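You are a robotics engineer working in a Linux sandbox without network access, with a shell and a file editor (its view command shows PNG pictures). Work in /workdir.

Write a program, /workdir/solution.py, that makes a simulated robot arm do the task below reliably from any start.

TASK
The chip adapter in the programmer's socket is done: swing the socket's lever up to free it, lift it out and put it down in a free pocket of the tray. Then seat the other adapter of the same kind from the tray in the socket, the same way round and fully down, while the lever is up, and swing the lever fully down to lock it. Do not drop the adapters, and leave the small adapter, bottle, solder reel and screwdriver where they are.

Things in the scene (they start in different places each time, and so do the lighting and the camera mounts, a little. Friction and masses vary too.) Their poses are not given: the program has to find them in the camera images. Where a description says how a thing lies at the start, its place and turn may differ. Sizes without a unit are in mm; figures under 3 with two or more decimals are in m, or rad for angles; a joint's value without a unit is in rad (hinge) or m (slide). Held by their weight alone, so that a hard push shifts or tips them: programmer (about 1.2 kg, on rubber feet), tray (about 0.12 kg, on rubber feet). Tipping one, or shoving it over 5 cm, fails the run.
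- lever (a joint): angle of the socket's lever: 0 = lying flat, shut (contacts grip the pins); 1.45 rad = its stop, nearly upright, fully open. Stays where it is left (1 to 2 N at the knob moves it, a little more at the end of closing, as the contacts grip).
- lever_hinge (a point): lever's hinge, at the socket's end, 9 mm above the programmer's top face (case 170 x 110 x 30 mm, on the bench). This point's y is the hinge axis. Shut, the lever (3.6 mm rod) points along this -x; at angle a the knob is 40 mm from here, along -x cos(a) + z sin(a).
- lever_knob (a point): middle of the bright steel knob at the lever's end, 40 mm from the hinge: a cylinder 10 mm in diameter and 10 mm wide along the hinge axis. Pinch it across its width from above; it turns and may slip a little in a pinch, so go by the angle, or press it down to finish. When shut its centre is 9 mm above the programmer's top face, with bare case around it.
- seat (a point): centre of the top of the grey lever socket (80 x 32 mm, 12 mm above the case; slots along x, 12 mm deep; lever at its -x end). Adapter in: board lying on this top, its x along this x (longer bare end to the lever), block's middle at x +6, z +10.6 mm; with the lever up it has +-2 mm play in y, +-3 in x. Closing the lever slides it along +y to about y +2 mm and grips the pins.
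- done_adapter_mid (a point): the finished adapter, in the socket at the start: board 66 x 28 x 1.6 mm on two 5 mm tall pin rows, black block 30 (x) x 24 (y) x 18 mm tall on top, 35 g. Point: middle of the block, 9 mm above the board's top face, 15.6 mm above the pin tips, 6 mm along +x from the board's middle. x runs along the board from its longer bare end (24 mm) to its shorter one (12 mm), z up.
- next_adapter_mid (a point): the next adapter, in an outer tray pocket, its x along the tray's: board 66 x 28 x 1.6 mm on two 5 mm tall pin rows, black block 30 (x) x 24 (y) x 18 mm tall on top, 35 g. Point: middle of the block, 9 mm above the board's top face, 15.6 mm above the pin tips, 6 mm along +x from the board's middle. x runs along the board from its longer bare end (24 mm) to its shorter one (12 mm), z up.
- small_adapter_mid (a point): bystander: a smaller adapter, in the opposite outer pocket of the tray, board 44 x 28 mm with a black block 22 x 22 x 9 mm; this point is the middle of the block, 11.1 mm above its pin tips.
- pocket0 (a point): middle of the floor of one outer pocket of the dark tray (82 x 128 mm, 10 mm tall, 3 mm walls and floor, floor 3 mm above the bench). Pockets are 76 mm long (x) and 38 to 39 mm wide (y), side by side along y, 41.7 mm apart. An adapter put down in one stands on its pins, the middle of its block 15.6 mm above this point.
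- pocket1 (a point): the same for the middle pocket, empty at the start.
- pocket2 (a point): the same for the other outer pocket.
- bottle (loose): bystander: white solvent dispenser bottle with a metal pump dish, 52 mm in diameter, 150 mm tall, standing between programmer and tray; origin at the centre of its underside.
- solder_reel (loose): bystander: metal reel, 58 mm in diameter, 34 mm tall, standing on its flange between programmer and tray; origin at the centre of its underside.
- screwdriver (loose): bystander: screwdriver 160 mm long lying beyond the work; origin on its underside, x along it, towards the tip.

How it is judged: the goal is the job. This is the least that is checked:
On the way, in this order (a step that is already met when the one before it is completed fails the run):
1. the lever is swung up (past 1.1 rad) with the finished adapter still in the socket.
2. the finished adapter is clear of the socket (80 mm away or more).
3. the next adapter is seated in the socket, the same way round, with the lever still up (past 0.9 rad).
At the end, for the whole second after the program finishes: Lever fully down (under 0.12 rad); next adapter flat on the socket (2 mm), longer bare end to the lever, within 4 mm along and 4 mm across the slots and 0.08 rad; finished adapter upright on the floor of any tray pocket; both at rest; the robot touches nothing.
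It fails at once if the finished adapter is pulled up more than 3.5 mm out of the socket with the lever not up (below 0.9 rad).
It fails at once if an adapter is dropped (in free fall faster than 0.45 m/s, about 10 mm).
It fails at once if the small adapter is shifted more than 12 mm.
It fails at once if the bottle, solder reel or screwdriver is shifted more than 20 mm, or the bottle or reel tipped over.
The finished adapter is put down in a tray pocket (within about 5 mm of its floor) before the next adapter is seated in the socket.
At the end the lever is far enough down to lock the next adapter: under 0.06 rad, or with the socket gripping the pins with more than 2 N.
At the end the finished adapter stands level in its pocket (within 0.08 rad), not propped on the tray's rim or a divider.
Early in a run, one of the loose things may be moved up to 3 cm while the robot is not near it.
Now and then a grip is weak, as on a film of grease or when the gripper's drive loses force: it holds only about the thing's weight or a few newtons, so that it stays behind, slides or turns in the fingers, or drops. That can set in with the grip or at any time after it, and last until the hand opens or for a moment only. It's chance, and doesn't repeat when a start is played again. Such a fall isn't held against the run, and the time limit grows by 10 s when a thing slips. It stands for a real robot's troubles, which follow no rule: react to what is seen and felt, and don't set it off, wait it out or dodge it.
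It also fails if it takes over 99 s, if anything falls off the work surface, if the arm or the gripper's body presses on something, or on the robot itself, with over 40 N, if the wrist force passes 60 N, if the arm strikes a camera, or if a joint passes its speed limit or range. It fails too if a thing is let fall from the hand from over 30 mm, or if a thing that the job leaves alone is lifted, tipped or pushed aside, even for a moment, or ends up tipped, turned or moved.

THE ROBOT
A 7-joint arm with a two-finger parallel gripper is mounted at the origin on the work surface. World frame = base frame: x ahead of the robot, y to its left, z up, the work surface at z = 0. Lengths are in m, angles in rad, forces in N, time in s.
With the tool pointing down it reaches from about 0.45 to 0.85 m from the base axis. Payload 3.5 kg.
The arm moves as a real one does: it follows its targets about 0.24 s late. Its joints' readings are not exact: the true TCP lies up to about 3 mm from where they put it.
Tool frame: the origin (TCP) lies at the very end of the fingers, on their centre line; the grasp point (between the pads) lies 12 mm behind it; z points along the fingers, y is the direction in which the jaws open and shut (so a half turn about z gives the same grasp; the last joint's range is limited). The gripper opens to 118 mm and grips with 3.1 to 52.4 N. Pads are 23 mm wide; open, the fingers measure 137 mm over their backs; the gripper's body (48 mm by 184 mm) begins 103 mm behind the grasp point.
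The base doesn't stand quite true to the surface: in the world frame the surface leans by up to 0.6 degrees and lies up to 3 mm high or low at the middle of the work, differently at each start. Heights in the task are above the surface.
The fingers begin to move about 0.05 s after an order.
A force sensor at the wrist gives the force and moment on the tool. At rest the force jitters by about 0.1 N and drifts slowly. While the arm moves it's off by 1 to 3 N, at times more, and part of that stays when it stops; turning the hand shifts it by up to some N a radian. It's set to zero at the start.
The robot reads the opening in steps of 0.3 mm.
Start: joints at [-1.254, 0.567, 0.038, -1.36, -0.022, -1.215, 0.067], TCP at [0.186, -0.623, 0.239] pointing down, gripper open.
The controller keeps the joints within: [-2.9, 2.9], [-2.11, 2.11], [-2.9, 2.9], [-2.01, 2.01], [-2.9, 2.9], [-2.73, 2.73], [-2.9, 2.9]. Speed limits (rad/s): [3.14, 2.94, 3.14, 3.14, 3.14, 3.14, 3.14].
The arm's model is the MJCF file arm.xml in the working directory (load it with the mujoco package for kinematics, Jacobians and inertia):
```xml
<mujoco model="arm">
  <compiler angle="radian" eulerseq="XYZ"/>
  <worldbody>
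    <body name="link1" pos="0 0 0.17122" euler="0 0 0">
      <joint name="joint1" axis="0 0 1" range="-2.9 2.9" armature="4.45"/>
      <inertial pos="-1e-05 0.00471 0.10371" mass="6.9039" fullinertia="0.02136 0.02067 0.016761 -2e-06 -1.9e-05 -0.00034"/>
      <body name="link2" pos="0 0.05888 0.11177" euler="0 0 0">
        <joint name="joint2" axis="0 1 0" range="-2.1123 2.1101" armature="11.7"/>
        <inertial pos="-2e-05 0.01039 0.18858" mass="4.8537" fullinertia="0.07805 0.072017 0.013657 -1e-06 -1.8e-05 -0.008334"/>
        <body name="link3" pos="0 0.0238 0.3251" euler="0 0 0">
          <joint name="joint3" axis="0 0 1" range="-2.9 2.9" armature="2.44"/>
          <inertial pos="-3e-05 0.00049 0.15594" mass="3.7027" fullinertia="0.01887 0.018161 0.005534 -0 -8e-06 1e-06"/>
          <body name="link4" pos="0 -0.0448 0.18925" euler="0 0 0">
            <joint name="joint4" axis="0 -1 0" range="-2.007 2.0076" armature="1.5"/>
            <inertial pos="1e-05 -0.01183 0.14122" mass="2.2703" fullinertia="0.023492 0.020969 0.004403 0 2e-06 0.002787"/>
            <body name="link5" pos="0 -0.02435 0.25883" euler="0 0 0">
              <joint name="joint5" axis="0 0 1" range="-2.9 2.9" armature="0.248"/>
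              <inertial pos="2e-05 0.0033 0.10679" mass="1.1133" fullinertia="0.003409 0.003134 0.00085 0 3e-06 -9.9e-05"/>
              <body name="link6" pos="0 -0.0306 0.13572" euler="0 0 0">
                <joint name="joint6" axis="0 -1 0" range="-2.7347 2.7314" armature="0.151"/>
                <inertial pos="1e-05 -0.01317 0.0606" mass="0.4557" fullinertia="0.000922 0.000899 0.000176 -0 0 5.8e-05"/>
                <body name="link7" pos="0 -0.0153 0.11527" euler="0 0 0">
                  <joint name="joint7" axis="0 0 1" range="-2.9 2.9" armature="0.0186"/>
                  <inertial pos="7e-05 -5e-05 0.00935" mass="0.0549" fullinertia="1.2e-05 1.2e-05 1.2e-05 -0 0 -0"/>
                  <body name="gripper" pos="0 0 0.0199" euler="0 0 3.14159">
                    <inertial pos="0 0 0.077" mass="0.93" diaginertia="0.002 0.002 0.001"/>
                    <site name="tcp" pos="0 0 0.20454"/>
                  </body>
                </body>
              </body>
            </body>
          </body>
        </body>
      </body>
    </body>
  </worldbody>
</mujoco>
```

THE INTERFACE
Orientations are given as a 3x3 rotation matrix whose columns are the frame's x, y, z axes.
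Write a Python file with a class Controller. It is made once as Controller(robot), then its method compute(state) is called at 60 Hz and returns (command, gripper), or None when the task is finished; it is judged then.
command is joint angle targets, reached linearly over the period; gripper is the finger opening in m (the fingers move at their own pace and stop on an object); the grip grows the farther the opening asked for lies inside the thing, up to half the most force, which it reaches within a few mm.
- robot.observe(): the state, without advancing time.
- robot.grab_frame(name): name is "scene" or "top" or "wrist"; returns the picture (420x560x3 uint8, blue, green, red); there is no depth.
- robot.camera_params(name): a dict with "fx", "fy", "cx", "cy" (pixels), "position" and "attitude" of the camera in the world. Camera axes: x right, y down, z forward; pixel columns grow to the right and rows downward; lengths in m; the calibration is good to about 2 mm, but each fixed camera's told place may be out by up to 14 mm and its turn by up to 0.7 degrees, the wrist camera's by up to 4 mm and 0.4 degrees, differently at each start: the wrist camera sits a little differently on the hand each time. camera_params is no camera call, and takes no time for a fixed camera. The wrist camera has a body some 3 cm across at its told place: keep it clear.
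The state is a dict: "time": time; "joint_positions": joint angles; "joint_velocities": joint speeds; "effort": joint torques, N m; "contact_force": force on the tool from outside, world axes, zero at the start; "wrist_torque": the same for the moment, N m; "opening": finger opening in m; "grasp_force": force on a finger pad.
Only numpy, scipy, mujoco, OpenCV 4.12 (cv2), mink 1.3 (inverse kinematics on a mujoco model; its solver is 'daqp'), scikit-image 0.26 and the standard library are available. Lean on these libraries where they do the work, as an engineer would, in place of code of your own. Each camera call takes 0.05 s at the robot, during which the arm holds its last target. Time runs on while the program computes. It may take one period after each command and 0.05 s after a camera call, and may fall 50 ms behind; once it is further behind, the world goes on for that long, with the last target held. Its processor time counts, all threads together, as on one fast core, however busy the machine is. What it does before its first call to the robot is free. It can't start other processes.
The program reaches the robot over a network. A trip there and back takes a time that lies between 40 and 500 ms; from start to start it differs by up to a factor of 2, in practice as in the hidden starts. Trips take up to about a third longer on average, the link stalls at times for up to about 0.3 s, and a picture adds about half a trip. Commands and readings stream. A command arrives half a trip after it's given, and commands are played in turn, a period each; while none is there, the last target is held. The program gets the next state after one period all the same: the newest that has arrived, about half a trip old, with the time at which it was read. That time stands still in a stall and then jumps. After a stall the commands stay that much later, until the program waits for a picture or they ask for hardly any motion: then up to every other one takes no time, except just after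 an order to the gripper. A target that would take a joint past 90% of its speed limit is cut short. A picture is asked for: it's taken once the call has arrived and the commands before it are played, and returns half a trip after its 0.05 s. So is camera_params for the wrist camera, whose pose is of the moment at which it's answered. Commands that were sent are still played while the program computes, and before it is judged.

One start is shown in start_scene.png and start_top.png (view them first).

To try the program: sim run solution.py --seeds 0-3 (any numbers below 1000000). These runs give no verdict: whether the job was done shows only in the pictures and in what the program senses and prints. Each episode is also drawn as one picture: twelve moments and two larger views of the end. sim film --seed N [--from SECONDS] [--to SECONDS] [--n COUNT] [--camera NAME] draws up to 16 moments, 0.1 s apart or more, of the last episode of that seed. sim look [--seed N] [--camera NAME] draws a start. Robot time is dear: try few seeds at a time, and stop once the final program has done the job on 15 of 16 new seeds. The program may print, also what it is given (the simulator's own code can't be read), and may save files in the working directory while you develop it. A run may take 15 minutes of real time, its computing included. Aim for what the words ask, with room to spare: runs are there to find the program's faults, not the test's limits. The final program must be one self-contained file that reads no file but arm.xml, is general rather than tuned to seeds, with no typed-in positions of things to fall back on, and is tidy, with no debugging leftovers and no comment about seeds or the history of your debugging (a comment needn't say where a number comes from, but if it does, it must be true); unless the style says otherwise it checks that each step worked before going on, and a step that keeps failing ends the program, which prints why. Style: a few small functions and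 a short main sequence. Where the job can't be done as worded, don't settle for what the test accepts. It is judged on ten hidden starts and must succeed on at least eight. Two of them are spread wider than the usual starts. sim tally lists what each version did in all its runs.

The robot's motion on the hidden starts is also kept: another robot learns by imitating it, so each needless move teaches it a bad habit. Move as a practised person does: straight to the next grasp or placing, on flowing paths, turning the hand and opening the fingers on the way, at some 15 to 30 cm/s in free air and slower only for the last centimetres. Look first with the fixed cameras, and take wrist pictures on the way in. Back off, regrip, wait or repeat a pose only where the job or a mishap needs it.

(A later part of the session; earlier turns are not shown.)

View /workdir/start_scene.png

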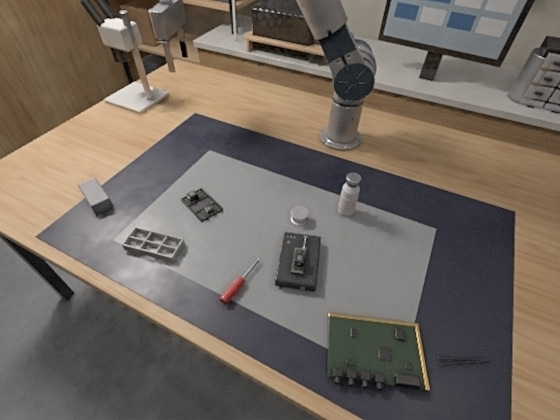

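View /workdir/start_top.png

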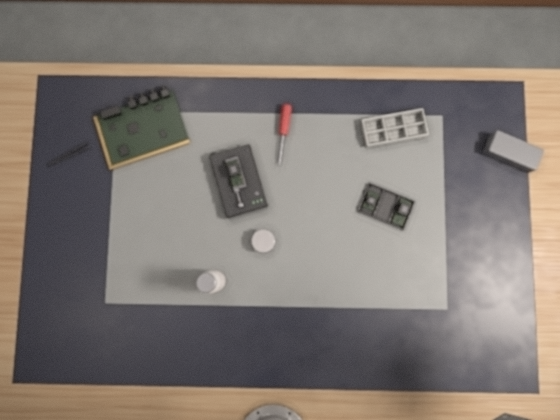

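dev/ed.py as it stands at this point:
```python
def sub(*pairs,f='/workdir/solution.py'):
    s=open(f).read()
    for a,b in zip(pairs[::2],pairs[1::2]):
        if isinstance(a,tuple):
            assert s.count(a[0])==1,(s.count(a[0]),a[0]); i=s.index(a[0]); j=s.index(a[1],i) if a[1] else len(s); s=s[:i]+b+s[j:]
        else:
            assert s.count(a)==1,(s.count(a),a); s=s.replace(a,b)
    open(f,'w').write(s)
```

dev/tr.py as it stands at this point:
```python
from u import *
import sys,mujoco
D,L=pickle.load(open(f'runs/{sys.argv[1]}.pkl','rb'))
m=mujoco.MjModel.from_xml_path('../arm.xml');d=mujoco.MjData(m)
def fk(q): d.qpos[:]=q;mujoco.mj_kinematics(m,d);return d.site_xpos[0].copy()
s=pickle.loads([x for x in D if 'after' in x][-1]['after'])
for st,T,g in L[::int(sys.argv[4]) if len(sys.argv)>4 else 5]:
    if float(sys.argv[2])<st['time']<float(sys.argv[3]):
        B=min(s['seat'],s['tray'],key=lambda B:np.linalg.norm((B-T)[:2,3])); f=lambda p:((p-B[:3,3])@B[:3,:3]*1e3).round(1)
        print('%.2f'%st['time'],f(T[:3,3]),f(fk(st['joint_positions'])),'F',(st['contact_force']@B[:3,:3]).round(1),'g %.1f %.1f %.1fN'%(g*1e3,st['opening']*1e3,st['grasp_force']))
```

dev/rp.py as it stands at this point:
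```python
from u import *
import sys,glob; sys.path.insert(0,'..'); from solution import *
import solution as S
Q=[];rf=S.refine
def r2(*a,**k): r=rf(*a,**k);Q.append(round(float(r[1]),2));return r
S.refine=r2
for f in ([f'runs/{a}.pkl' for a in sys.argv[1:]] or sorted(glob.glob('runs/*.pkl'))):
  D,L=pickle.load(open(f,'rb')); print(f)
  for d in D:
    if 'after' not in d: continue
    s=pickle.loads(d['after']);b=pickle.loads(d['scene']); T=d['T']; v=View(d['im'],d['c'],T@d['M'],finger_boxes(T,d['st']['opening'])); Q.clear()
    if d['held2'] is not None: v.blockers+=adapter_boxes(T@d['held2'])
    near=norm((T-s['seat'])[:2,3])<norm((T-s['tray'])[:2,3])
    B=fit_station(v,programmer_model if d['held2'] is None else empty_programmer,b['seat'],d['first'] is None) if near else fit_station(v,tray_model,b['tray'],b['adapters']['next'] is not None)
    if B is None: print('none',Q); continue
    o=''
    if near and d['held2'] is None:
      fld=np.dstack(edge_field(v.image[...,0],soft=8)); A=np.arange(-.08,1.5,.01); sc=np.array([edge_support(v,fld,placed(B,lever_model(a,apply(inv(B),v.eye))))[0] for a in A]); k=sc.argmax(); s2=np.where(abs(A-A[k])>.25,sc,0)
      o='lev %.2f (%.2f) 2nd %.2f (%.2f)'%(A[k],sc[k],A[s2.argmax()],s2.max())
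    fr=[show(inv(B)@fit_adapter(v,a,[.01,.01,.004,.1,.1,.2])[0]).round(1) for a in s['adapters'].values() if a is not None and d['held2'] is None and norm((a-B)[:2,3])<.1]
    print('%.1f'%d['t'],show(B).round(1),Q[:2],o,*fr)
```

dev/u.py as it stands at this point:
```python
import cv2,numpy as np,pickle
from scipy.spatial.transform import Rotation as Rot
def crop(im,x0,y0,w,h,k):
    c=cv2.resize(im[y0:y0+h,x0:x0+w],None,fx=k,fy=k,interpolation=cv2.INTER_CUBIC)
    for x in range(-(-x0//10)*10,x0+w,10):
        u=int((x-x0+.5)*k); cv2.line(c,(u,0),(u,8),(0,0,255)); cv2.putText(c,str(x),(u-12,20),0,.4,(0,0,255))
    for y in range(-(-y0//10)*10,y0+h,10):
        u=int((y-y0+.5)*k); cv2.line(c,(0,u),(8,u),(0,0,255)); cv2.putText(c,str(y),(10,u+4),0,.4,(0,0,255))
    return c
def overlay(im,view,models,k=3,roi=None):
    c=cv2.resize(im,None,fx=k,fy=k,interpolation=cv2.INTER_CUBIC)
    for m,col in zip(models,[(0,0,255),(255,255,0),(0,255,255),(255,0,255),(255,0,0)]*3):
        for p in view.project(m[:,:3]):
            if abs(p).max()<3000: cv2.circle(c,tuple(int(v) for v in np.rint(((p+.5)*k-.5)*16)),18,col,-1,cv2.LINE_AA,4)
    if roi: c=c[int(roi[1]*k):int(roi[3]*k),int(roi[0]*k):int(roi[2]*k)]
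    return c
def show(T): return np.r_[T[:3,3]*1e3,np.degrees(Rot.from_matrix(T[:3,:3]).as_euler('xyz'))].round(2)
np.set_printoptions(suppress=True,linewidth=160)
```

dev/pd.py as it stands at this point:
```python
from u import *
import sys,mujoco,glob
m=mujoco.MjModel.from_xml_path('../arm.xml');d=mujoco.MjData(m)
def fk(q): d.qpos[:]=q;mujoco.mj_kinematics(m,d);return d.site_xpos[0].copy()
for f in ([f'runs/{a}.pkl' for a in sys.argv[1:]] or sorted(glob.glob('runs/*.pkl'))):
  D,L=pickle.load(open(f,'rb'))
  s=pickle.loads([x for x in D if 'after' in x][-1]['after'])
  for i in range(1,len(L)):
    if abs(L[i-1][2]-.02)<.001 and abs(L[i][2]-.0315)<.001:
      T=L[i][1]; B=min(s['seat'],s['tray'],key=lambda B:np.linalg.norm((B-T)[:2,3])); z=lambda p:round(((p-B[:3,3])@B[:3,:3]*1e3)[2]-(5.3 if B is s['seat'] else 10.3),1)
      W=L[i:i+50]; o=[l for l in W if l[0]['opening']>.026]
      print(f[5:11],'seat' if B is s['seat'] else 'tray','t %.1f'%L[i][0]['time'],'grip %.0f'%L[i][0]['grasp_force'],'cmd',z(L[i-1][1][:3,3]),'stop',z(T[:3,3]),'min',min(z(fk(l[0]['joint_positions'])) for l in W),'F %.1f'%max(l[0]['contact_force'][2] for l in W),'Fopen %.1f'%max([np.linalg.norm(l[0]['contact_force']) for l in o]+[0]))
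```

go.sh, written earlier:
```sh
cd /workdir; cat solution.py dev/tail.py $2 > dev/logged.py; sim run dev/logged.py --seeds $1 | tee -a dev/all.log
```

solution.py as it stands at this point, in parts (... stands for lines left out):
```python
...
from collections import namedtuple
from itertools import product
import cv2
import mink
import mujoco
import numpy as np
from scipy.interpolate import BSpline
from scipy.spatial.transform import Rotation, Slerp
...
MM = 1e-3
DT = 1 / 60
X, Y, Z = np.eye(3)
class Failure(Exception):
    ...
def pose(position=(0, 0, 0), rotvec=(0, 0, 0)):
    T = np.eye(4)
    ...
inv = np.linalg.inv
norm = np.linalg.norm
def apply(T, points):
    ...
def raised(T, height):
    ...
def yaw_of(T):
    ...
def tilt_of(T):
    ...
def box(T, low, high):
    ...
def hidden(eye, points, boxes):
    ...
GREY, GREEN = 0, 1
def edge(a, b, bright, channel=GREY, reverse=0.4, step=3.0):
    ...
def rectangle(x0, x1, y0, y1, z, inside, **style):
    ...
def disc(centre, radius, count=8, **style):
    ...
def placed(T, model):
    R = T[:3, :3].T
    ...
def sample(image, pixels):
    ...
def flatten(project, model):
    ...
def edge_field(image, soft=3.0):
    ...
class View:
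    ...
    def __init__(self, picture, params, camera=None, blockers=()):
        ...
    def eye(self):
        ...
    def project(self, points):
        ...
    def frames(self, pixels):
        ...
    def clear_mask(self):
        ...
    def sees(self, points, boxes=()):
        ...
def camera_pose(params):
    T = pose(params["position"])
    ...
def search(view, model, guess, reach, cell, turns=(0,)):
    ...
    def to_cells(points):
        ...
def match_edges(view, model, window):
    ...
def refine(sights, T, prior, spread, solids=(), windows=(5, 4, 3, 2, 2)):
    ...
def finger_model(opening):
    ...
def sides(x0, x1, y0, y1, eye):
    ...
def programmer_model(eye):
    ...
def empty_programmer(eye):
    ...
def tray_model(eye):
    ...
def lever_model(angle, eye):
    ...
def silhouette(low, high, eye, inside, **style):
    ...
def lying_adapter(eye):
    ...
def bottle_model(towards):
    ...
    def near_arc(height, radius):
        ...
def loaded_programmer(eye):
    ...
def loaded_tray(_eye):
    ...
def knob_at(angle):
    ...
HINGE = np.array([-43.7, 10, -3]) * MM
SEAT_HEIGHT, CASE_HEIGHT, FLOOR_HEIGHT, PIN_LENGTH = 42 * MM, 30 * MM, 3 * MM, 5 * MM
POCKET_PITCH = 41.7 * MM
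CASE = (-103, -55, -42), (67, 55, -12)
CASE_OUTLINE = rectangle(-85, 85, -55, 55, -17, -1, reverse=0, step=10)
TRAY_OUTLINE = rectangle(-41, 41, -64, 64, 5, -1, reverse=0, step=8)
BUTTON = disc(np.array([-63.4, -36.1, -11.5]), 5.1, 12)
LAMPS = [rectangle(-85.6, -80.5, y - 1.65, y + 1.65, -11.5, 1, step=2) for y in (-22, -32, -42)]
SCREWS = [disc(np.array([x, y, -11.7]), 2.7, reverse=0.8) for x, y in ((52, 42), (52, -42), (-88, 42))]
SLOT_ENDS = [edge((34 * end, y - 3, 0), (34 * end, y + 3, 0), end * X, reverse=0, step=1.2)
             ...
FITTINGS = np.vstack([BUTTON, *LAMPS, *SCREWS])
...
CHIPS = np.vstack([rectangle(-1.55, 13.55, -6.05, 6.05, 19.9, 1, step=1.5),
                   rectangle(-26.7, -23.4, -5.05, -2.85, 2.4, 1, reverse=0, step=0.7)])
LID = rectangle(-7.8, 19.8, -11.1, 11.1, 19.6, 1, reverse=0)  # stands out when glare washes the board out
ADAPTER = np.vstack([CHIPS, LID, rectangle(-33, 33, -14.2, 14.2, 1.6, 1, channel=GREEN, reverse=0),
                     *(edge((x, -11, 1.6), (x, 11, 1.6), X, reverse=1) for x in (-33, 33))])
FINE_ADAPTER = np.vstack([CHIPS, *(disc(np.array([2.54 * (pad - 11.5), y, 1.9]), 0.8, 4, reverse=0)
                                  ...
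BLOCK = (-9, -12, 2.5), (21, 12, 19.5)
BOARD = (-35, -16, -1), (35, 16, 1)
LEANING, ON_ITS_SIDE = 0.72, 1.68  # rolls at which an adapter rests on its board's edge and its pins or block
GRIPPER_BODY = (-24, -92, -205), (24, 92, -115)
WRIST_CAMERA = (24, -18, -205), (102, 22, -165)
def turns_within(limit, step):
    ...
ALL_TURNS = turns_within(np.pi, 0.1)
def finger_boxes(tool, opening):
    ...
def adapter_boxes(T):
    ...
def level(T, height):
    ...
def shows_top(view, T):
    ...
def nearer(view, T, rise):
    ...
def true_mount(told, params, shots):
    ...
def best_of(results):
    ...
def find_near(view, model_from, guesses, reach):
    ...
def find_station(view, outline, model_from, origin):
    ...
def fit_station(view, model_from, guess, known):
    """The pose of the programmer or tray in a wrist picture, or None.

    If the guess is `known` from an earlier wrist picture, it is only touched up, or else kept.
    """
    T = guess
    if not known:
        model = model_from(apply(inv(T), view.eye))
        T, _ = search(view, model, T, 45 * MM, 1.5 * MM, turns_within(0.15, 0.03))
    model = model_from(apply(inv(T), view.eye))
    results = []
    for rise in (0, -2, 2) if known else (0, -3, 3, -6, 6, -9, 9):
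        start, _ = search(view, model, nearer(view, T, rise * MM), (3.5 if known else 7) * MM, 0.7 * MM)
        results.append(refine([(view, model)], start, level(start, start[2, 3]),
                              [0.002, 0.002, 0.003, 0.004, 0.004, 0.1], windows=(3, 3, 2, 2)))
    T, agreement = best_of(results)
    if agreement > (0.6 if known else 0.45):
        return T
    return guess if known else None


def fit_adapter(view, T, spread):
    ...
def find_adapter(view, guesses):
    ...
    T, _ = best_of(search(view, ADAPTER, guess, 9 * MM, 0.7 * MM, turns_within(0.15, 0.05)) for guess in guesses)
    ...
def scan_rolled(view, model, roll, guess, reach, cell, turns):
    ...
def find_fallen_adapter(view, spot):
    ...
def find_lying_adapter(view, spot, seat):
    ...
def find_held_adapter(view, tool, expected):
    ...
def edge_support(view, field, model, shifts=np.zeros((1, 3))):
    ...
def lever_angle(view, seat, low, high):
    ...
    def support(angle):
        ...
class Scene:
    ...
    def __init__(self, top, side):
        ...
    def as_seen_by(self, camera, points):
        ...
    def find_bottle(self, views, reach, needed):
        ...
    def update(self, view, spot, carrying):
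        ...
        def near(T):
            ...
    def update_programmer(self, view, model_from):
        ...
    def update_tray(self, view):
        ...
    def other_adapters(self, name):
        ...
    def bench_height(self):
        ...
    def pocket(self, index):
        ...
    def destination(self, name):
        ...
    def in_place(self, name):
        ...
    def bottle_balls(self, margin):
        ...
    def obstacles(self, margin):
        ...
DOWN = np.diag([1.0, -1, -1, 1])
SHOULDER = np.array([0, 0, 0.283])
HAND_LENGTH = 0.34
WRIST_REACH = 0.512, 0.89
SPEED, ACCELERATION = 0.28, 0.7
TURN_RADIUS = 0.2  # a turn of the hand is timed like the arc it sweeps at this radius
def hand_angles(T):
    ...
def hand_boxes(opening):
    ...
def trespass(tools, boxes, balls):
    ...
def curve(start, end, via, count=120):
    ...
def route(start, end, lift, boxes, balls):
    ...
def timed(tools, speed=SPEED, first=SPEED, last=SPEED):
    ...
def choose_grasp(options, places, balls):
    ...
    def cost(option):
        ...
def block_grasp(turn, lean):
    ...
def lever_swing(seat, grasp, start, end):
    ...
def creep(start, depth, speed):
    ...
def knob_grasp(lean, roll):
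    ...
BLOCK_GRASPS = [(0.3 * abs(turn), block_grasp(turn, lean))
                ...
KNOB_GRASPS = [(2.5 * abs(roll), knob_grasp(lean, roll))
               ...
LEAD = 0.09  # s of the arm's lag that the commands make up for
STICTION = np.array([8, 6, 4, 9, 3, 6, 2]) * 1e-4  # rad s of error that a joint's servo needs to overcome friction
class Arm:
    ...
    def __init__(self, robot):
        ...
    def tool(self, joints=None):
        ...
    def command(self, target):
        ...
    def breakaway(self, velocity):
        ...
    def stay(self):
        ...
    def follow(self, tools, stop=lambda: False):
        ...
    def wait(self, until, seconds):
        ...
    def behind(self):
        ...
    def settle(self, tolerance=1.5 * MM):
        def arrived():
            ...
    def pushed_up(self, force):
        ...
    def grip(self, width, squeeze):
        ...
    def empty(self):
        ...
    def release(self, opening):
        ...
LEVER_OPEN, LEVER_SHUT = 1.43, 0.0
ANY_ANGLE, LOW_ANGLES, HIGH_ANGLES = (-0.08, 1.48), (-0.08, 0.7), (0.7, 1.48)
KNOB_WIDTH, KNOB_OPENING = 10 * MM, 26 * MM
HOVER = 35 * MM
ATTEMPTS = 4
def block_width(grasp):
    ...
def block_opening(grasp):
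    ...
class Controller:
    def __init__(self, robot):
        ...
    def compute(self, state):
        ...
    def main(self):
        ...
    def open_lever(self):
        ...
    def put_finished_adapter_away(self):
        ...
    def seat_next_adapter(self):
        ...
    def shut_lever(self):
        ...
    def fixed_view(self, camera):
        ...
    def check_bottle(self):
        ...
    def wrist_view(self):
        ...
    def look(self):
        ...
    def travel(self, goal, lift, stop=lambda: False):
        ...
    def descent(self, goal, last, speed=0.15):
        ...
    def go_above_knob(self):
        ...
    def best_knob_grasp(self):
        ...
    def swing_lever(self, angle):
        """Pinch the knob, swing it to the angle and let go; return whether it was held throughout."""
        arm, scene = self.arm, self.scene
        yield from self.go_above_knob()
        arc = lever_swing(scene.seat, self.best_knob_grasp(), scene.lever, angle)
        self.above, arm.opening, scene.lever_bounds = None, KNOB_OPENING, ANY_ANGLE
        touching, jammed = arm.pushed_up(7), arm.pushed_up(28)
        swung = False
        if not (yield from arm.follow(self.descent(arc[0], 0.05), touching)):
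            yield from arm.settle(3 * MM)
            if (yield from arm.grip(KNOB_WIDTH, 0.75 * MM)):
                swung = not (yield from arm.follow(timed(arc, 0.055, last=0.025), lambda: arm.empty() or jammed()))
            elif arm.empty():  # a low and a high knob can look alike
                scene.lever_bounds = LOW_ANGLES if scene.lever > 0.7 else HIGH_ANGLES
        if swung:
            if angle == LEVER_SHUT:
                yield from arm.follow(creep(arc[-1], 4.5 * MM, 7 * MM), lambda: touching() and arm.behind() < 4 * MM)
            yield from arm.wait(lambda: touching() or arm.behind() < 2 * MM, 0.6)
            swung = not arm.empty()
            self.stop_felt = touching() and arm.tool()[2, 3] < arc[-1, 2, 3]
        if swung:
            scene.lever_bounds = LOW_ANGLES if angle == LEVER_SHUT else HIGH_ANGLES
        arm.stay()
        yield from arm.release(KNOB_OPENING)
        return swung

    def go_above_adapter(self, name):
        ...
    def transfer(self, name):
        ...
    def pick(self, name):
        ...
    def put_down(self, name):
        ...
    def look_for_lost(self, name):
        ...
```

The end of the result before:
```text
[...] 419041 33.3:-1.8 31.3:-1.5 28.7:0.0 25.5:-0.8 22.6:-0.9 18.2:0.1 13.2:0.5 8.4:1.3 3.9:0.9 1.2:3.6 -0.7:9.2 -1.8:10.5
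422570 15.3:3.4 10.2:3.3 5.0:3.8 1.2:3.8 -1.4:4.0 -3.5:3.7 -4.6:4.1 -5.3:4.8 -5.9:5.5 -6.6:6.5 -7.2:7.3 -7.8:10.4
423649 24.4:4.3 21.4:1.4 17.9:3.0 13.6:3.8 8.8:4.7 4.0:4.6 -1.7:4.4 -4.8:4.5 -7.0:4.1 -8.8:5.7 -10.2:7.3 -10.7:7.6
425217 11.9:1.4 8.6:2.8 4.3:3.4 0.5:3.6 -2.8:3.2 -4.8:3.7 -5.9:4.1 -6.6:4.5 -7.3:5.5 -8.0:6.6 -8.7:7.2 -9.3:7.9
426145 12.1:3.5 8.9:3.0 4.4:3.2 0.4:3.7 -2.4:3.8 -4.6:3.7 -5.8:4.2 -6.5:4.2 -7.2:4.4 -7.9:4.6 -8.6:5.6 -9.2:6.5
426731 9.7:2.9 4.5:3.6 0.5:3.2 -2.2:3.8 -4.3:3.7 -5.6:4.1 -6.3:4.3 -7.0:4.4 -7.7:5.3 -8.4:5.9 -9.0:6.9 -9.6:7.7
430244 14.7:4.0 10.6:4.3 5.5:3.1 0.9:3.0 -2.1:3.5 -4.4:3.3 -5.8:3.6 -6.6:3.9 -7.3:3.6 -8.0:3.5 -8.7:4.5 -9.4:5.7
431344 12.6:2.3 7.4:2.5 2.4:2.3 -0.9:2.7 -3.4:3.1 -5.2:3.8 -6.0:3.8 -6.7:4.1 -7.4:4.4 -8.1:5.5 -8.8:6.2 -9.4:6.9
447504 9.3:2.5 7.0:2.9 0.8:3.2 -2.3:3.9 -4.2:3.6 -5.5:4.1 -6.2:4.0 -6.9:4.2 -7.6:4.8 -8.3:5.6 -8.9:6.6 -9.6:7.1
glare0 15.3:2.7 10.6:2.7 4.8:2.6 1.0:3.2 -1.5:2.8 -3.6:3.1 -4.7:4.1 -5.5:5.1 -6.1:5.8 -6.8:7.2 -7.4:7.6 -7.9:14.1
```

```bash
cd /workdir/dev && export OMP_NUM_THREADS=1 && python - <<'E'
from ed import sub
sub('arm.pushed_up(7), arm.pushed_up(28)','arm.pushed_up(8), arm.pushed_up(28)',
'creep(arc[-1], 4.5 * MM, 7 * MM)','creep(arc[-1], 8 * MM, 6 * MM)',
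'''            self.stop_felt = touching() and arm.tool()[2, 3] < arc[-1, 2, 3]
''','''            self.stop_felt = touching() and 0 < (arc[-1] - arm.tool())[2, 3] < 5 * MM  # any deeper is the case
''')
E
mkdir -p old; cp runs/413437.pkl runs/394223.pkl old/; grep -n "413437\|394223\|425217\|407651" -B1 all.log | head -30; bash go.sh 1006 | cut -c1-220
```

```text
3-  printed:
4:    tag 425217
--
16-  printed:
17:    tag 407651
--
39-  printed:
40:    tag 425217
--
52-  printed:
53:    tag 407651
--
197-  printed:
198:    tag 394223
--
211-  printed:
212:    tag 413437
--
260-  printed:
261:    tag 413437
--
322-  printed:
323:    tag 425217
--
339-  printed:
340:    tag 407651
--
369-  printed:
370:    tag 394223
--
seed 1006: ran (31.03 s, 1.37 s of it while the program computed)
  peaks (forces smoothed over 0.04 s; joint_speed as a share of its limit): {'wrist_N': 11.69, 'joint_speed': 0.23}
  printed:
    tag 412378
    rough [515.2, 116.3, 42.0, 0.0, 0.0, -18.3] [409.3, -153.7, 3.0, 0.0, 0.0, -9.2] [466.   6.   0.]
    5.0 seat [516.5, 115.5, 42.7, 0.2, -0.0, -18.1] lev 0.00 ('f', [-0.2, 1.8, -0.0, 0.0, -0.0, 0.1]) cpu 0.22 [467.   5.]
    9.9 seat [515.9, 116.6, 42.5, 0.1, -0.2, -18.4] lev 1.38 ('f', [0.3, 1.8, 0.2, 0.1, 0.1, -0.0]) cpu 0.15 [467.   5.]
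    13.7 tray [408.1, -150.5, 5.6, 0.2, -0.1, -9.9] lev 1.38 ('held', [-0.2, 0.1, -0.6, 0.1, -0.3, 0.1]) cpu 0.21 [467.   5.]
    16.7 tray [407.6, -151.0, 5.1, 0.1, -0.3, -9.8] lev 1.38 ('f', [0.3, -1.8, 0.5, 0.1, 0.1, -0.3]) ('n', [-2.3, 41.5, 0.6, 0.1, 0.1, -0.3]) cpu 0.14 [464.   9.]
    20.0 seat [516.1, 117.0, 42.7, 0.0, -0.1, -18.4] lev 1.38 ('held', [-1.6, 0.1, -1.9, -0.0, 0.4, 0.0]) cpu 0.32 [464.   9.]
    23.6 seat [516.3, 116.8, 42.9, 0.1, -0.0, -18.4] lev 1.38 ('n', [1.3, 0.4, -0.2, -0.1, -0.1, -0.1]) cpu 0.10 [464.   9.]
    29.6 seat [512.8, 120.0, 42.9, 0.1, -0.1, -18.2] lev 0.00 ('n', [1.3, 1.7, -0.2, -0.1, -0.1, -0.0]) cpu 0.13 [464.   9.]
    The adapters are swapped and the lever is locked.
    weak [] [] peak 15.2083 [ 2.  0. 13.]
seed 1006 drawn, picture: /workdir/pics/film_43_1006.png
1 run
```

```bash
cd /workdir/dev && export OMP_NUM_THREADS=1; python tr.py 412378 23.5 29.6 6; python rp.py 412378
```

```text
23.81 [-46.9   3.6  53.1] [-46.2  -1.   55. ] F [0.5 0.2 0.2] g 26.0 31.6 0.0N
23.91 [-47.4   8.2  47.8] [-46.2  -0.9  55. ] F [0.5 0.2 0. ] g 26.0 27.6 0.0N
24.01 [-47.4   8.2  40.7] [-46.5   1.   54.1] F [ 0.6 -0.4  0.5] g 26.0 26.2 0.0N
24.11 [-47.4   8.2  35.8] [-46.8   5.5  50.3] F [-0.3  0.  -0.4] g 26.0 25.9 0.0N
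24.19 [-47.4   8.2  33.5] [-46.    6.6  45.4] F [0.8 0.3 0.5] g 26.0 25.9 0.0N
24.31 [-47.4   8.2  33.5] [-46.6   6.5  38.3] F [ 0.4 -0.2 -0.6] g 26.0 25.9 0.0N
24.41 [-47.4   8.2  33.5] [-46.8   7.1  34.1] F [-0.   0.4 -0.2] g 9.2 25.9 0.0N
24.51 [-47.4   8.2  33.5] [-47.    7.5  32.7] F [ 0.5  0.1 -0.1] g 9.2 25.9 0.0N
24.61 [-47.4   8.2  33.5] [-47.1   7.7  32.7] F [ 0.3 -0.1  0.1] g 9.2 18.2 0.0N
24.71 [-47.4   8.2  33.5] [-47.1   7.8  32.7] F [0.3 0.1 0.3] g 9.2 10.3 0.0N
24.80 [-48.9   8.2  33.2] [-47.1   7.8  32.7] F [ 0.6 -1.1  0.3] g 9.2 9.7 12.8N
24.91 [-54.1   8.2  31.8] [-47.1   7.8  32.7] F [ 0.3 -1.3  0.5] g 9.2 9.7 13.9N
25.01 [-59.1   8.2  29.8] [-47.6   8.1  32.7] F [ 2.4 -4.6 -1.8] g 9.2 9.7 13.9N
25.11 [-63.8   8.3  27. ] [-50.3   9.2  32.7] F [ 1.7  0.1 -8.4] g 9.2 9.7 13.7N
25.21 [-68.1   8.3  23.7] [-54.1   9.2  32.1] F [ 3.5  0.6 -0.6] g 9.2 9.7 13.9N
25.31 [-71.8   8.3  19.8] [-58.9   9.1  30.3] F [1.5 2.4 5.4] g 9.2 9.7 14.3N
25.41 [-75.1   8.3  15.4] [-64.1   9.1  27.4] F [-0.5  3.7  6.9] g 9.2 9.7 15.0N
25.51 [-77.7   8.3  10.6] [-68.2   9.1  24.5] F [0.3 3.6 5.1] g 9.2 9.7 15.5N
25.61 [-79.6   8.3   5.6] [-71.4   9.1  21.7] F [0.4 2.4 4.7] g 9.2 9.7 15.8N
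25.71 [-80.6   8.3   1.5] [-74.7   9.1  18. ] F [-0.9  2.3  5.1] g 9.2 9.7 16.2N
25.81 [-81.    8.3  -1. ] [-77.7   9.1  13.6] F [-2.4  2.9  6.2] g 9.2 9.7 16.7N
25.91 [-81.3   8.3  -3.4] [-80.    9.1   8.7] F [-3.4  3.6  5.7] g 9.2 9.7 17.1N
26.01 [-81.3   8.3  -4.5] [-81.3   9.1   4.9] F [-3.6  3.8  5.3] g 9.2 9.7 17.3N
26.11 [-81.3   8.3  -5.1] [-82.    9.1   2.2] F [-4.1  3.6  5.2] g 9.2 9.7 17.5N
26.21 [-81.3   8.3  -5.7] [-82.4   9.1  -0. ] F [-3.9  3.2  4.7] g 9.2 9.7 17.6N
26.31 [-81.3   8.3  -6.3] [-82.6   9.1  -1.3] F [-4.1  3.   4.8] g 9.2 9.7 17.6N
26.41 [-81.3   8.3  -6.9] [-82.6   9.1  -2.1] F [-4.1  2.8  4.6] g 9.2 9.7 17.7N
26.51 [-81.3   8.3  -7.5] [-82.7   9.1  -2.8] F [-4.2  2.8  4.3] g 9.2 9.7 17.7N
26.61 [-81.3   8.3  -8.1] [-82.8   9.1  -3.4] F [-4.1  2.8  4.1] g 9.2 9.7 17.7N
26.71 [-81.3   8.3  -8.7] [-82.8   9.1  -4. ] F [-4.5  2.7  4.3] g 9.2 9.7 17.8N
26.81 [-81.3   8.3  -9.3] [-82.8   9.1  -4.7] F [-4.3  2.8  4.1] g 9.2 9.7 17.8N
26.91 [-81.3   8.3  -9.9] [-82.9   9.1  -5.3] F [-4.6  2.8  4.6] g 9.2 9.7 17.8N
27.01 [-81.3   8.3 -10.5] [-82.9   9.1  -5.9] F [-4.9  3.   4.5] g 9.2 9.7 17.8N
27.11 [-81.3   8.3 -11.1] [-82.9   9.1  -6.5] F [-4.7  3.3  4.3] g 9.2 9.7 17.8N
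27.21 [-81.3   8.3 -11.7] [-82.9   9.1  -7.1] F [-4.9  2.9  4.2] g 9.2 9.7 17.9N
27.31 [-81.3   8.3 -12.3] [-82.9   9.1  -7.7] F [-4.4  3.1  4.4] g 9.2 9.7 17.9N
27.41 [-81.3   8.3 -12.4] [-82.8   9.1  -8.2] F [-4.5  3.   5.4] g 9.2 9.7 17.9N
27.51 [-81.3   8.3 -12.4] [-82.8   9.1  -8.8] F [-4.7  2.7  5.6] g 9.2 9.7 17.9N
27.61 [-81.3   8.3 -12.4] [-82.8   9.1  -9.2] F [-4.7  2.9  6.3] g 9.2 9.7 17.9N
27.71 [-81.3   8.3 -12.4] [-82.8   9.1  -9.2] F [-4.8  2.9  6.4] g 9.2 9.7 17.9N
27.81 [-81.3   8.3 -12.4] [-82.8   9.1  -9.2] F [-4.9  3.   6.6] g 9.2 9.7 17.9N
27.91 [-81.3   8.3 -12.4] [-82.8   9.1  -9.2] F [-5.   2.9  6.5] g 9.2 9.7 17.9N
28.01 [-82.8   9.1  -9.2] [-82.8   9.1  -9.2] F [-4.9  2.9  6.4] g 26.0 9.7 17.9N
28.11 [-82.8   9.1  -9.2] [-82.4   9.2  -9.3] F [ 0.4 -0.  -0.2] g 26.0 11.4 0.0N
28.21 [-82.8   9.1  -9. ] [-81.9   9.5  -9.4] F [-0.1  0.4 -0. ] g 26.0 23.7 0.0N
28.31 [-82.8   9.1  -4.9] [-81.9   9.5  -9.4] F [ 0.   0.2 -0. ] g 26.0 25.6 0.0N
28.41 [-82.8   9.2   1.6] [-81.9   9.5  -9.4] F [0.2 0.1 0.1] g 26.0 25.9 0.0N
28.51 [-82.8   9.2  13.8] [-83.5   8.7  -7.3] F [-0.7  0.1 -0.9] g 26.0 25.9 0.0N
28.61 [-82.7   9.2  32.3] [-83.6   9.2  -1.8] F [ 0.   0.4 -0.6] g 26.0 25.9 0.0N
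28.71 [-80.8   8.7  47.9] [-83.7   8.8   7.3] F [ 0.5  0.1 -0.7] g 26.0 25.9 0.0N
28.81 [-75.5   7.3  54.9] [-83.7   8.8  22.4] F [ 0.1  0.4 -1.1] g 26.0 25.9 0.0N
28.91 [-66.1   4.7  55.2] [-82.4   9.1  39.6] F [ 0.  -0.1  1. ] g 26.0 25.9 0.0N
29.01 [-53.5   1.2  55.2] [-78.8   9.   51. ] F [0.  0.5 0.7] g 26.0 25.9 0.0N
29.10 [-47.   -0.6  55.2] [-72.7   7.6  54.3] F [-0.3  0.6 -0.2] g 26.0 25.9 0.0N
29.21 [-46.1  -0.8  55.2] [-60.2   4.2  55.4] F [1.  0.7 0.3] g 26.0 25.9 0.0N
29.31 [-46.1  -0.8  55.2] [-50.8   0.9  54.9] F [ 0.6 -0.2 -0.1] g 26.0 25.9 0.0N
runs/412378.pkl
5.0 [516.5 115.6  42.7   0.2  -0.  -18.1] [0.92, 0.92] lev -0.00 (0.36) 2nd 0.81 (0.29) [-0.6  1.8 -1.6  0.1  0.1  0. ]
9.9 [515.9 116.6  42.4   0.1  -0.2 -18.4] [0.86, 0.86] lev 1.38 (0.42) 2nd 0.21 (0.31) [-2.1  1.8 -3.7  0.3  1.4 -0. ]
13.7 [ 408.1 -150.5    0.6    0.2   -0.2   -9.9] [0.94, 0.94] 
16.7 [ 407.6 -151.     0.1    0.1   -0.3   -9.8] [0.99, 0.99]  [ 0.2 -1.7  5.4  0.5  0.  -0.3] [-2.  41.5  6.   0.4 -0.3 -0.3]
20.0 [516.1 117.   42.7   0.   -0.1 -18.4] [0.9, 0.9] 
23.6 [516.3 116.8  42.9   0.2  -0.  -18.4] [0.96, 0.96] lev 1.38 (0.45) 2nd 1.04 (0.31) [ 0.7  0.5 -2.2  0.1  0.1 -0.1]
29.6 [512.8 120.   42.9   0.1  -0.1 -18.2] [0.91, 0.9] lev -0.06 (0.38) 2nd 1.07 (0.33) [ 0.9  1.8 -1.4  0.2  0.  -0. ]
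```

```bash
cd /workdir/dev && export OMP_NUM_THREADS=1; cat > sw.py <<'E'
from u import *
import glob,mujoco,sys,os
m=mujoco.MjModel.from_xml_path('../arm.xml');d=mujoco.MjData(m)
def fk(q): d.qpos[:]=q;mujoco.mj_kinematics(m,d);return d.site_xpos[0].copy()
for f in ([f'runs/{a}.pkl' for a in sys.argv[1:]] or sorted(glob.glob('runs/*.pkl'),key=os.path.getmtime)):
  D,L=pickle.load(open(f,'rb')); S=[(x['t'],pickle.loads(x['after'])['seat']) for x in D if 'after' in x]; B=S[-1][1]
  E=[i for i in range(1,len(L)) if L[i-1][2]<.01 and L[i][2]>.02]; A=[i for i in range(1,len(L)) if L[i][2]<.01 and L[i-1][2]>.02]
  for a,e in list(zip(A,E))[:2]:
    g=[i for i in range(a,e) if L[i][0]['grasp_force']>3]
    if not g: continue
    F=np.array([l[0]['contact_force']@B[:3,:3] for l in L[a:e]]); l=L[g[0]]
    b=[s for t,s in S if t<L[a][0]['time']][-1]; c=[s for t,s in S if t>L[e][0]['time']]
    print(f[5:11],'open' if a==A[0] else 'shut','err',((fk(l[0]['joint_positions'])-l[1][:3,3])@B[:3,:3]*1e3).round(1),'Fmin',F.min(0).round(),'t%.1f'%((F[:,2].argmin()+a-g[0])/60),'Fmax',F.max(0).round(),'shift',show(np.linalg.inv(b)@c[0])[[0,1,5]].round(1) if c else '')
E
python sw.py
```

```text
416254 open err [-0.  -0.5  0.4] Fmin [-4. -4. -4.] t1.1 Fmax [1. 1. 7.] shift [-0.3  0.3 -0.1]
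416254 shut err [-0.1 -0.3  0.1] Fmin [-3. -8. -0.] t-0.3 Fmax [ 5.  5. 10.] shift [-1.7  1.1 -0.2]
399607 open err [ 0.2 -0.2  0. ] Fmin [-3. -3. -6.] t1.1 Fmax [2. 0. 5.] shift [-0.5 -0.8 -0. ]
399607 shut err [ 0.1  0.1 -0. ] Fmin [-3. -2. -1.] t-0.3 Fmax [1. 0. 8.] shift [-0.1 -0.   0. ]
423649 open err [ 0.2 -0.1  0.1] Fmin [-5. -3. -6.] t0.5 Fmax [4. 1. 4.] shift [-1.3 -0.   0.2]
423649 shut err [0.4 0.3 0.3] Fmin [-5. -2. -1.] t-0.3 Fmax [4. 0. 8.] shift [-0.8  0.2 -0. ]
431344 open err [-0.2  0.  -0. ] Fmin [-6. -3. -5.] t0.5 Fmax [2. 4. 8.] shift [-0.2 -0.1 -0. ]
431344 shut err [0.6 0.  0.4] Fmin [-4. -4. -0.] t-0.3 Fmax [ 5.  2. 14.] shift [-0.4 -0.1 -0. ]
413437 open err [-0.2 -0.3  0.3] Fmin [-5. -4. -5.] t0.7 Fmax [2. 5. 5.] shift [ 0.1 -0.1 -0.2]
413437 shut err [ 0.1 -0.4  0.4] Fmin [-5. -8. -0.] t-0.4 Fmax [ 0.  3. 17.] shift [-0.1  0.3 -0.2]
419041 open err [0.2 0.1 0.3] Fmin [-3. -2. -4.] t0.7 Fmax [1. 4. 4.] shift [-0.2 -0.5 -0. ]
419041 shut err [ 0.1  0.2 -0. ] Fmin [-1. -4. -2.] t0.9 Fmax [3. 2. 7.] shift [-0.2 -0.   0. ]
426731 open err [-0.3  0.1 -0. ] Fmin [-7. -0. -5.] t0.5 Fmax [3. 4. 7.] shift [-0.9 -0.3  0.1]
426731 shut err [-0.2  0.1  0.3] Fmin [-4. -0. -0.] t-0.3 Fmax [ 2.  4. 10.] shift [-1.1 -0.2 -0. ]
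416981 open err [-0.5 -0.3  0.5] Fmin [-5. -4. -4.] t1.3 Fmax [1. 6. 3.] shift [-0.2 -0.7 -0.2]
416981 shut err [ 0.  -0.2  0.1] Fmin [-1. -4. -1.] t0.0 Fmax [1. 1. 8.] shift [-0.2 -0.2 -0. ]
425217 open err [ 0.6 -0.1  0.1] Fmin [-7. -3. -5.] t0.5 Fmax [3. 4. 7.] shift [-1.8  1.2 -0.2]
425217 shut err [ 0.4 -0.3  0.3] Fmin [-2. -6. -0.] t-0.4 Fmax [ 5. -0. 10.] shift [-0.3  0.1 -0. ]
407651 open err [ 0.1 -0.3  0.4] Fmin [-4. -2. -5.] t0.6 Fmax [2. 4. 7.] shift [-0.9 -0.6  0.2]
407651 shut err [ 0.1 -0.2 -0.1] Fmin [ -1. -11.  -1.] t-0.3 Fmax [ 2.  1. 14.] shift [-0.   2.7 -0.9]
447504 open err [ 0.4 -0.2  0.4] Fmin [-4. -3. -5.] t0.6 Fmax [3. 5. 3.] shift [-0.   0.8 -0.3]
447504 shut err [ 0.3 -0.3  0.2] Fmin [-3. -5. -1.] t-0.3 Fmax [ 6.  1. 10.] shift [-0.1 -0.  -0. ]
394223 open err [-0.1 -0.  -0.1] Fmin [-5. -3. -4.] t0.4 Fmax [2. 5. 7.] shift [-0.3 -0.8  0.5]
394223 shut err [-0.5 -0.7  0.4] Fmin [-4. -8. -1.] t-0.3 Fmax [ 1.  7. 20.] shift [ 0.   0.5 -0.4]
422570 open err [ 0.5 -0.4  0.4] Fmin [-4. -4. -4.] t0.7 Fmax [3. 5. 3.] shift [-1.1 -0.  -0.4]
422570 shut err [ 0.2 -0.3  0. ] Fmin [-5. -4. -0.] t-0.3 Fmax [3. 0. 7.] shift [-0.4  0.  -0. ]
430244 open err [ 0.1 -0.2  0.4] Fmin [-5. -3. -4.] t0.6 Fmax [2. 4. 7.] shift [ 0.6  0.2 -0.1]
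430244 shut err [ 0.4 -0.3  0.2] Fmin [-1. -8. -0.] t-0.2 Fmax [ 3.  5. 11.] shift [-0.   0.6 -0.2]
426145 open err [ 0.2 -0.2  0.4] Fmin [-6. -0. -5.] t0.4 Fmax [2. 3. 6.] shift [0.4 0.  0. ]
426145 shut err [ 0.4  0.2 -0. ] Fmin [-2. -4. -1.] t0.1 Fmax [ 4.  4. 11.] shift [-0.  -0.1 -0. ]
414553 open err [ 0.4 -0.1  0.3] Fmin [-7. -2. -5.] t0.5 Fmax [4. 1. 6.] shift [0.1 0.2 0.1]
414553 shut err [ 0.7 -0.1  0.2] Fmin [-4. -3. -3.] t0.2 Fmax [ 5. -0.  7.] shift [-1.2  0.5 -0.1]
glare0 open err [ 0.3 -0.3  0. ] Fmin [-5. -5. -5.] t0.4 Fmax [4. 4. 7.] shift [-0.7  0.8 -0.3]
glare0 shut err [ 0.5 -0.5  0.1] Fmin [-2. -5. -0.] t-0.3 Fmax [4. 1. 8.] shift [-0.   0.1 -0. ]
412378 open err [ 0.2 -0.3  0. ] Fmin [-4. -5. -5.] t0.5 Fmax [3. 4. 7.] shift [-0.9  0.8 -0.3]
412378 shut err [ 0.2 -0.5 -0.8] Fmin [-5. -5. -9.] t0.3 Fmax [3. 4. 7.] shift [-4.4  1.9  0.2]
```

```bash
cd /workdir/dev && export OMP_NUM_THREADS=1 && python - <<'E'
from ed import sub
sub('''                swung = not (yield from arm.follow(timed(arc''','''                arc[:, 2, 3] += min(0, (arm.tool() - arc[0])[2, 3])  # a pull upwards would let the programmer slide
                swung = not (yield from arm.follow(timed(arc''','(3.5 if known else 7)','(5 if known else 7)')
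E
python rq.py | cut -c1-100; awk '/^seed.*ran/{s=$2} /tag/{print s,$2}' all.log | sort -u
```

```text
394223 [array([4.1, 2. , 1.4]), array([0.2, 0.4, 0.4])] pert 0.1 t 0.18 0.63 [(1.0, 0.95), (1.4, 0.9
399607 [array([0.7, 0.5, 0.2]), array([0.1, 0.2, 0.1])] pert 0.1 t 0.17 0.85 [(0.4, 0.91), (0.8, 0.9
407651 [array([1.5, 3.1, 0.4]), array([0.3, 1. , 0.2])] pert 0.1 t 0.17 0.89 [(1.5, 0.95), (3.9, 0.9
412378 [array([4. , 4.5, 0.4]), array([0.4, 0.5, 0.6])] pert 0.1 t 0.18 0.86 [(0.5, 0.91), (1.8, 0.3
413437 [array([0.6, 0.6, 0.6]), array([0.3, 0.5, 0. ])] pert 0.1 t 0.19 0.82 [(0.4, 0.93), (0.8, 0.9
414553 [array([0.9, 1. , 0.5]), array([0.2, 0.2, 0. ])] pert 0.8 t 0.18 0.84 [(1.1, 0.92), (0.6, 0.9
416254 [array([1.8, 1.5, 1.2]), array([0. , 0.2, 0.2])] pert 0.3 t 0.18 0.85 [(0.7, 0.9), (0.4, 0.95
416981 [array([0.2, 1. , 0.5]), array([0.3, 0.5, 0. ])] pert 0.2 t 0.17 0.85 [(2.2, 0.99), (0.3, 0.8
419041 [array([0.8, 1. , 0.6]), array([0.4, 1.1, 0.3])] pert 1.9 t 0.16 0.85 [(0.5, 0.95), (0.6, 0.9
422570 [array([1.1, 1. , 1.1]), array([0.3, 0.5, 0.2])] pert 0.6 t 0.16 0.77 [(0.8, 0.95), (0.7, 0.9
423649 [array([0.7, 1. , 0.6]), array([0.2, 0.7, 0.2])] pert 0.2 t 0.16 0.85 [(0.8, 0.93), (0.5, 0.8
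425217 [array([0.9, 2.6, 0.5]), array([0.1, 0.8, 0.8])] pert 0.1 t 0.17 0.76 [(0.9, 0.94), (0.6, 0.9
426145 [array([0.4, 0.2, 0.2]), array([0.2, 0.3, 0.2])] pert 0.6 t 0.19 0.85 [(0.5, 0.97), (0.4, 0.9
426731 [array([0.9, 1.1, 0.1]), array([0.1, 0.3, 0.2])] pert 0.1 t 0.22 0.84 [(0.4, 0.94), (0.8, 0.9
430244 [array([0.8, 1. , 0.2]), array([0. , 0.2, 0.4])] pert 0.1 t 0.22 0.87 [(1.8, 0.97), (0.6, 0.9
431344 [array([0.4, 0.3, 0.6]), array([0.2, 0.1, 0. ])] pert 0.2 t 0.19 0.88 [(2.7, 0.55), (0.4, 0.9
447504 [array([0.5, 1.7, 0.4]), array([1.9, 4.1, 0.9])] pert 1.3 t 0.18 0.86 [(0.6, 0.93), (1.1, 0.9
glare0 [array([1.5, 1.2, 1.2]), array([0.4, 0.4, 0.5])] pert 0.1 t 0.16 0.84 [(3.2, 0.93), (2.2, 0.4
0: 425217
1006: 412378
10: 447504
11: 399607
14: 426145
18: 414553
1: 407651
23: 419041
25: 416254
28: 422570
35: 430244
40: 423649
41: 394223
42: 413437
43: 431344
44: 426731
45: 416981
```

```bash
cd /workdir/dev && export OMP_NUM_THREADS=1 && bash go.sh 1,10 dev/inj.py | cut -c1-200; python pd.py 407651 447504; python sw.py 407651 447504
```

```text
seed 1: ran (40.63 s, 1.77 s of it while the program computed)
  peaks (forces smoothed over 0.04 s; joint_speed as a share of its limit): {'wrist_N': 20.05, 'joint_speed': 0.31}
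  printed:
    tag 407651
    rough [518.1, 138.0, 42.0, 0.0, 0.0, 30.4] [614.8, -152.0, 3.0, 0.0, 0.0, -4.6] [461. -32.   0.]
    5.7 seat [526.5, 119.3, 41.5, 0.0, 0.2, 30.8] lev 0.00 ('f', [0.0, 2.0, -0.0, 0.0, 0.0, -0.2]) cpu 0.23 [470. -50.]
    10.8 seat [525.6, 118.2, 41.1, 0.2, 0.1, 31.0] lev 1.39 ('f', [0.7, 2.0, 0.4, -0.1, 0.1, 0.1]) cpu 0.15 [470. -50.]
    14.4 tray [624.5, -171.0, 5.7, 0.1, 0.1, -6.2] lev 1.39 ('held', [-0.1, 0.1, -1.4, 0.2, 0.2, 0.1]) cpu 0.18 [470. -50.]
    19.5 tray [624.9, -168.2, 5.7, 0.1, 0.2, -6.2] lev 1.39 ('f', [0.4, 1.3, -0.1, -0.0, -0.1, -0.2]) ('n', [-0.2, -41.6, -0.0, -0.0, -0.0, -0.0]) cpu 0.13 [470. -50.]
    The next adapter stayed behind.
    The step 'seat next adapter' did not work.
    23.3 tray [624.6, -168.4, 5.8, 0.1, 0.2, -6.1] lev 1.39 ('held', [-0.1, -0.1, -0.2, 0.0, -0.0, -0.0]) cpu 0.28 [470. -50.]
    Looking for the next adapter.
    The step 'seat next adapter' did not work.
    26.9 tray [624.5, -168.4, 5.7, 0.2, 0.1, -6.1] lev 1.39 ('f', [0.4, 1.3, -0.0, -0.1, -0.0, -0.2]) ('n', [-0.0, -41.0, 0.6, -0.2, 0.5, 0.1]) cpu 0.11 [470. -50.]
    30.6 seat [526.3, 118.6, 41.4, 0.1, 0.1, 31.0] lev 1.39 ('held', [-0.1, 0.1, -0.3, 0.2, -0.0, 0.1]) cpu 0.07 [470. -50.]
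    33.7 seat [526.3, 119.1, 41.3, 0.2, 0.1, 31.0] lev 1.39 ('n', [0.1, -0.2, 0.1, -0.1, 0.0, -0.2]) cpu 0.10 [470. -50.]
    39.1 seat [525.2, 120.6, 41.3, 0.2, 0.0, 30.3] lev 0.01 ('n', [0.1, 2.0, 0.1, -0.1, 0.1, -0.2]) cpu 0.11 [470. -50.]
    The adapters are swapped and the lever is locked.
    weak [12.575] [20.75] peak 37.5833 [ 0. -4. 21.]
seed 10: ran (35.28 s, 1.41 s of it while the program computed)
  peaks (forces smoothed over 0.04 s; joint_speed as a share of its limit): {'wrist_N': 15.76, 'joint_speed': 0.29}
  printed:
    tag 447504
    rough [636.6, -162.0, 42.0, 0.0, 0.0, -24.6] [502.4, 116.1, 3.0, 0.0, 0.0, 22.9] [447.   9.   0.]
    4.3 seat [636.9, -164.2, 41.3, 0.2, 0.2, -24.1] lev 0.00 ('f', [-0.0, 2.0, -0.0, -0.0, 0.0, 0.0]) cpu 0.24 [447.   6.]
    9.1 seat [637.1, -163.7, 40.8, 0.1, 0.1, -24.3] lev 1.41 ('f', [0.3, 2.0, 0.5, 0.0, 0.1, -0.0]) cpu 0.11 [447.   6.]
    Looking for the finished adapter.
    The step 'put finished adapter away' did not work.
    16.0 tray [502.7, 113.9, 7.3, 0.0, 0.0, 22.9] lev 1.41 ('f', [15.5, -105.3, -3.8, 0.9, 0.4, -1.7]) cpu 0.05 [451.   6.]
    18.5 tray [502.1, 112.8, 9.1, 0.1, 0.0, 23.5] lev 1.41 ('held', [0.6, 0.1, 1.2, 0.0, -0.2, 0.1]) cpu 0.19 [451.   6.]
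    21.7 tray [501.8, 113.6, 9.3, 0.3, -0.0, 23.6] lev 1.41 ('f', [0.4, 1.1, -0.3, -0.2, 0.0, -0.0]) ('n', [2.7, -41.6, -0.1, -0.2, 0.0, -0.1]) cpu 0.11 [447.  -1.]
    25.2 seat [637.2, -163.5, 41.2, 0.0, 0.1, -24.3] lev 1.41 ('held', [-1.0, 0.0, -1.1, 0.0, 0.2, 0.2]) cpu 0.08 [447.  -1.]
    28.5 seat [637.1, -163.3, 41.2, 0.1, 0.1, -24.3] lev 1.41 ('n', [0.7, 1.0, 0.0, -0.1, -0.1, -0.1]) cpu 0.12 [447.  -1.]
    33.8 seat [637.1, -163.1, 41.0, 0.2, 0.2, -24.3] lev 0.00 ('n', [0.7, 2.0, 0.2, -0.2, -0.1, 0.0]) cpu 0.12 [447.  -1.]
    The adapters are swapped and the lever is locked.
    weak [11.6] [11.8] peak 32.1167 [-5. -0. 16.]
seed 1 drawn, picture: /workdir/pics/film_45_1.png
seed 10 drawn, picture: /workdir/pics/film_45_10.png
2 run
407651 tray t 17.7 grip 8 cmd -3.4 stop -3.4 min -4.9 F 5.9 Fopen 5.6
407651 tray t 21.4 grip 0 cmd 74.2 stop 74.4 min 61.5 F 1.9 Fopen 2.1
407651 seat t 32.0 grip 26 cmd -1.4 stop 0.1 min -0.7 F 13.0 Fopen 1.7
447504 tray t 19.8 grip 26 cmd -2.9 stop -1.6 min -2.3 F 12.9 Fopen 1.4
447504 seat t 26.7 grip 26 cmd -1.4 stop -0.1 min -0.8 F 9.5 Fopen 1.5
407651 open err [ 0.2 -0.2  0.4] Fmin [-4. -3. -5.] t0.6 Fmax [3. 4. 5.] shift [-1.3 -0.5  0.2]
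407651 shut err [-0.1 -0.4  0. ] Fmin [ -2. -10.  -0.] t-0.3 Fmax [ 3.  1. 16.] shift [-0.2  1.9 -0.6]
447504 open err [ 0.3 -0.2  0.4] Fmin [-4. -3. -5.] t0.5 Fmax [3. 5. 3.] shift [-0.   0.5 -0.2]
447504 shut err [ 0.2 -0.   0.1] Fmin [-3. -5. -0.] t-0.3 Fmax [ 6. -0. 10.] shift [-0.1  0.2  0. ]
```

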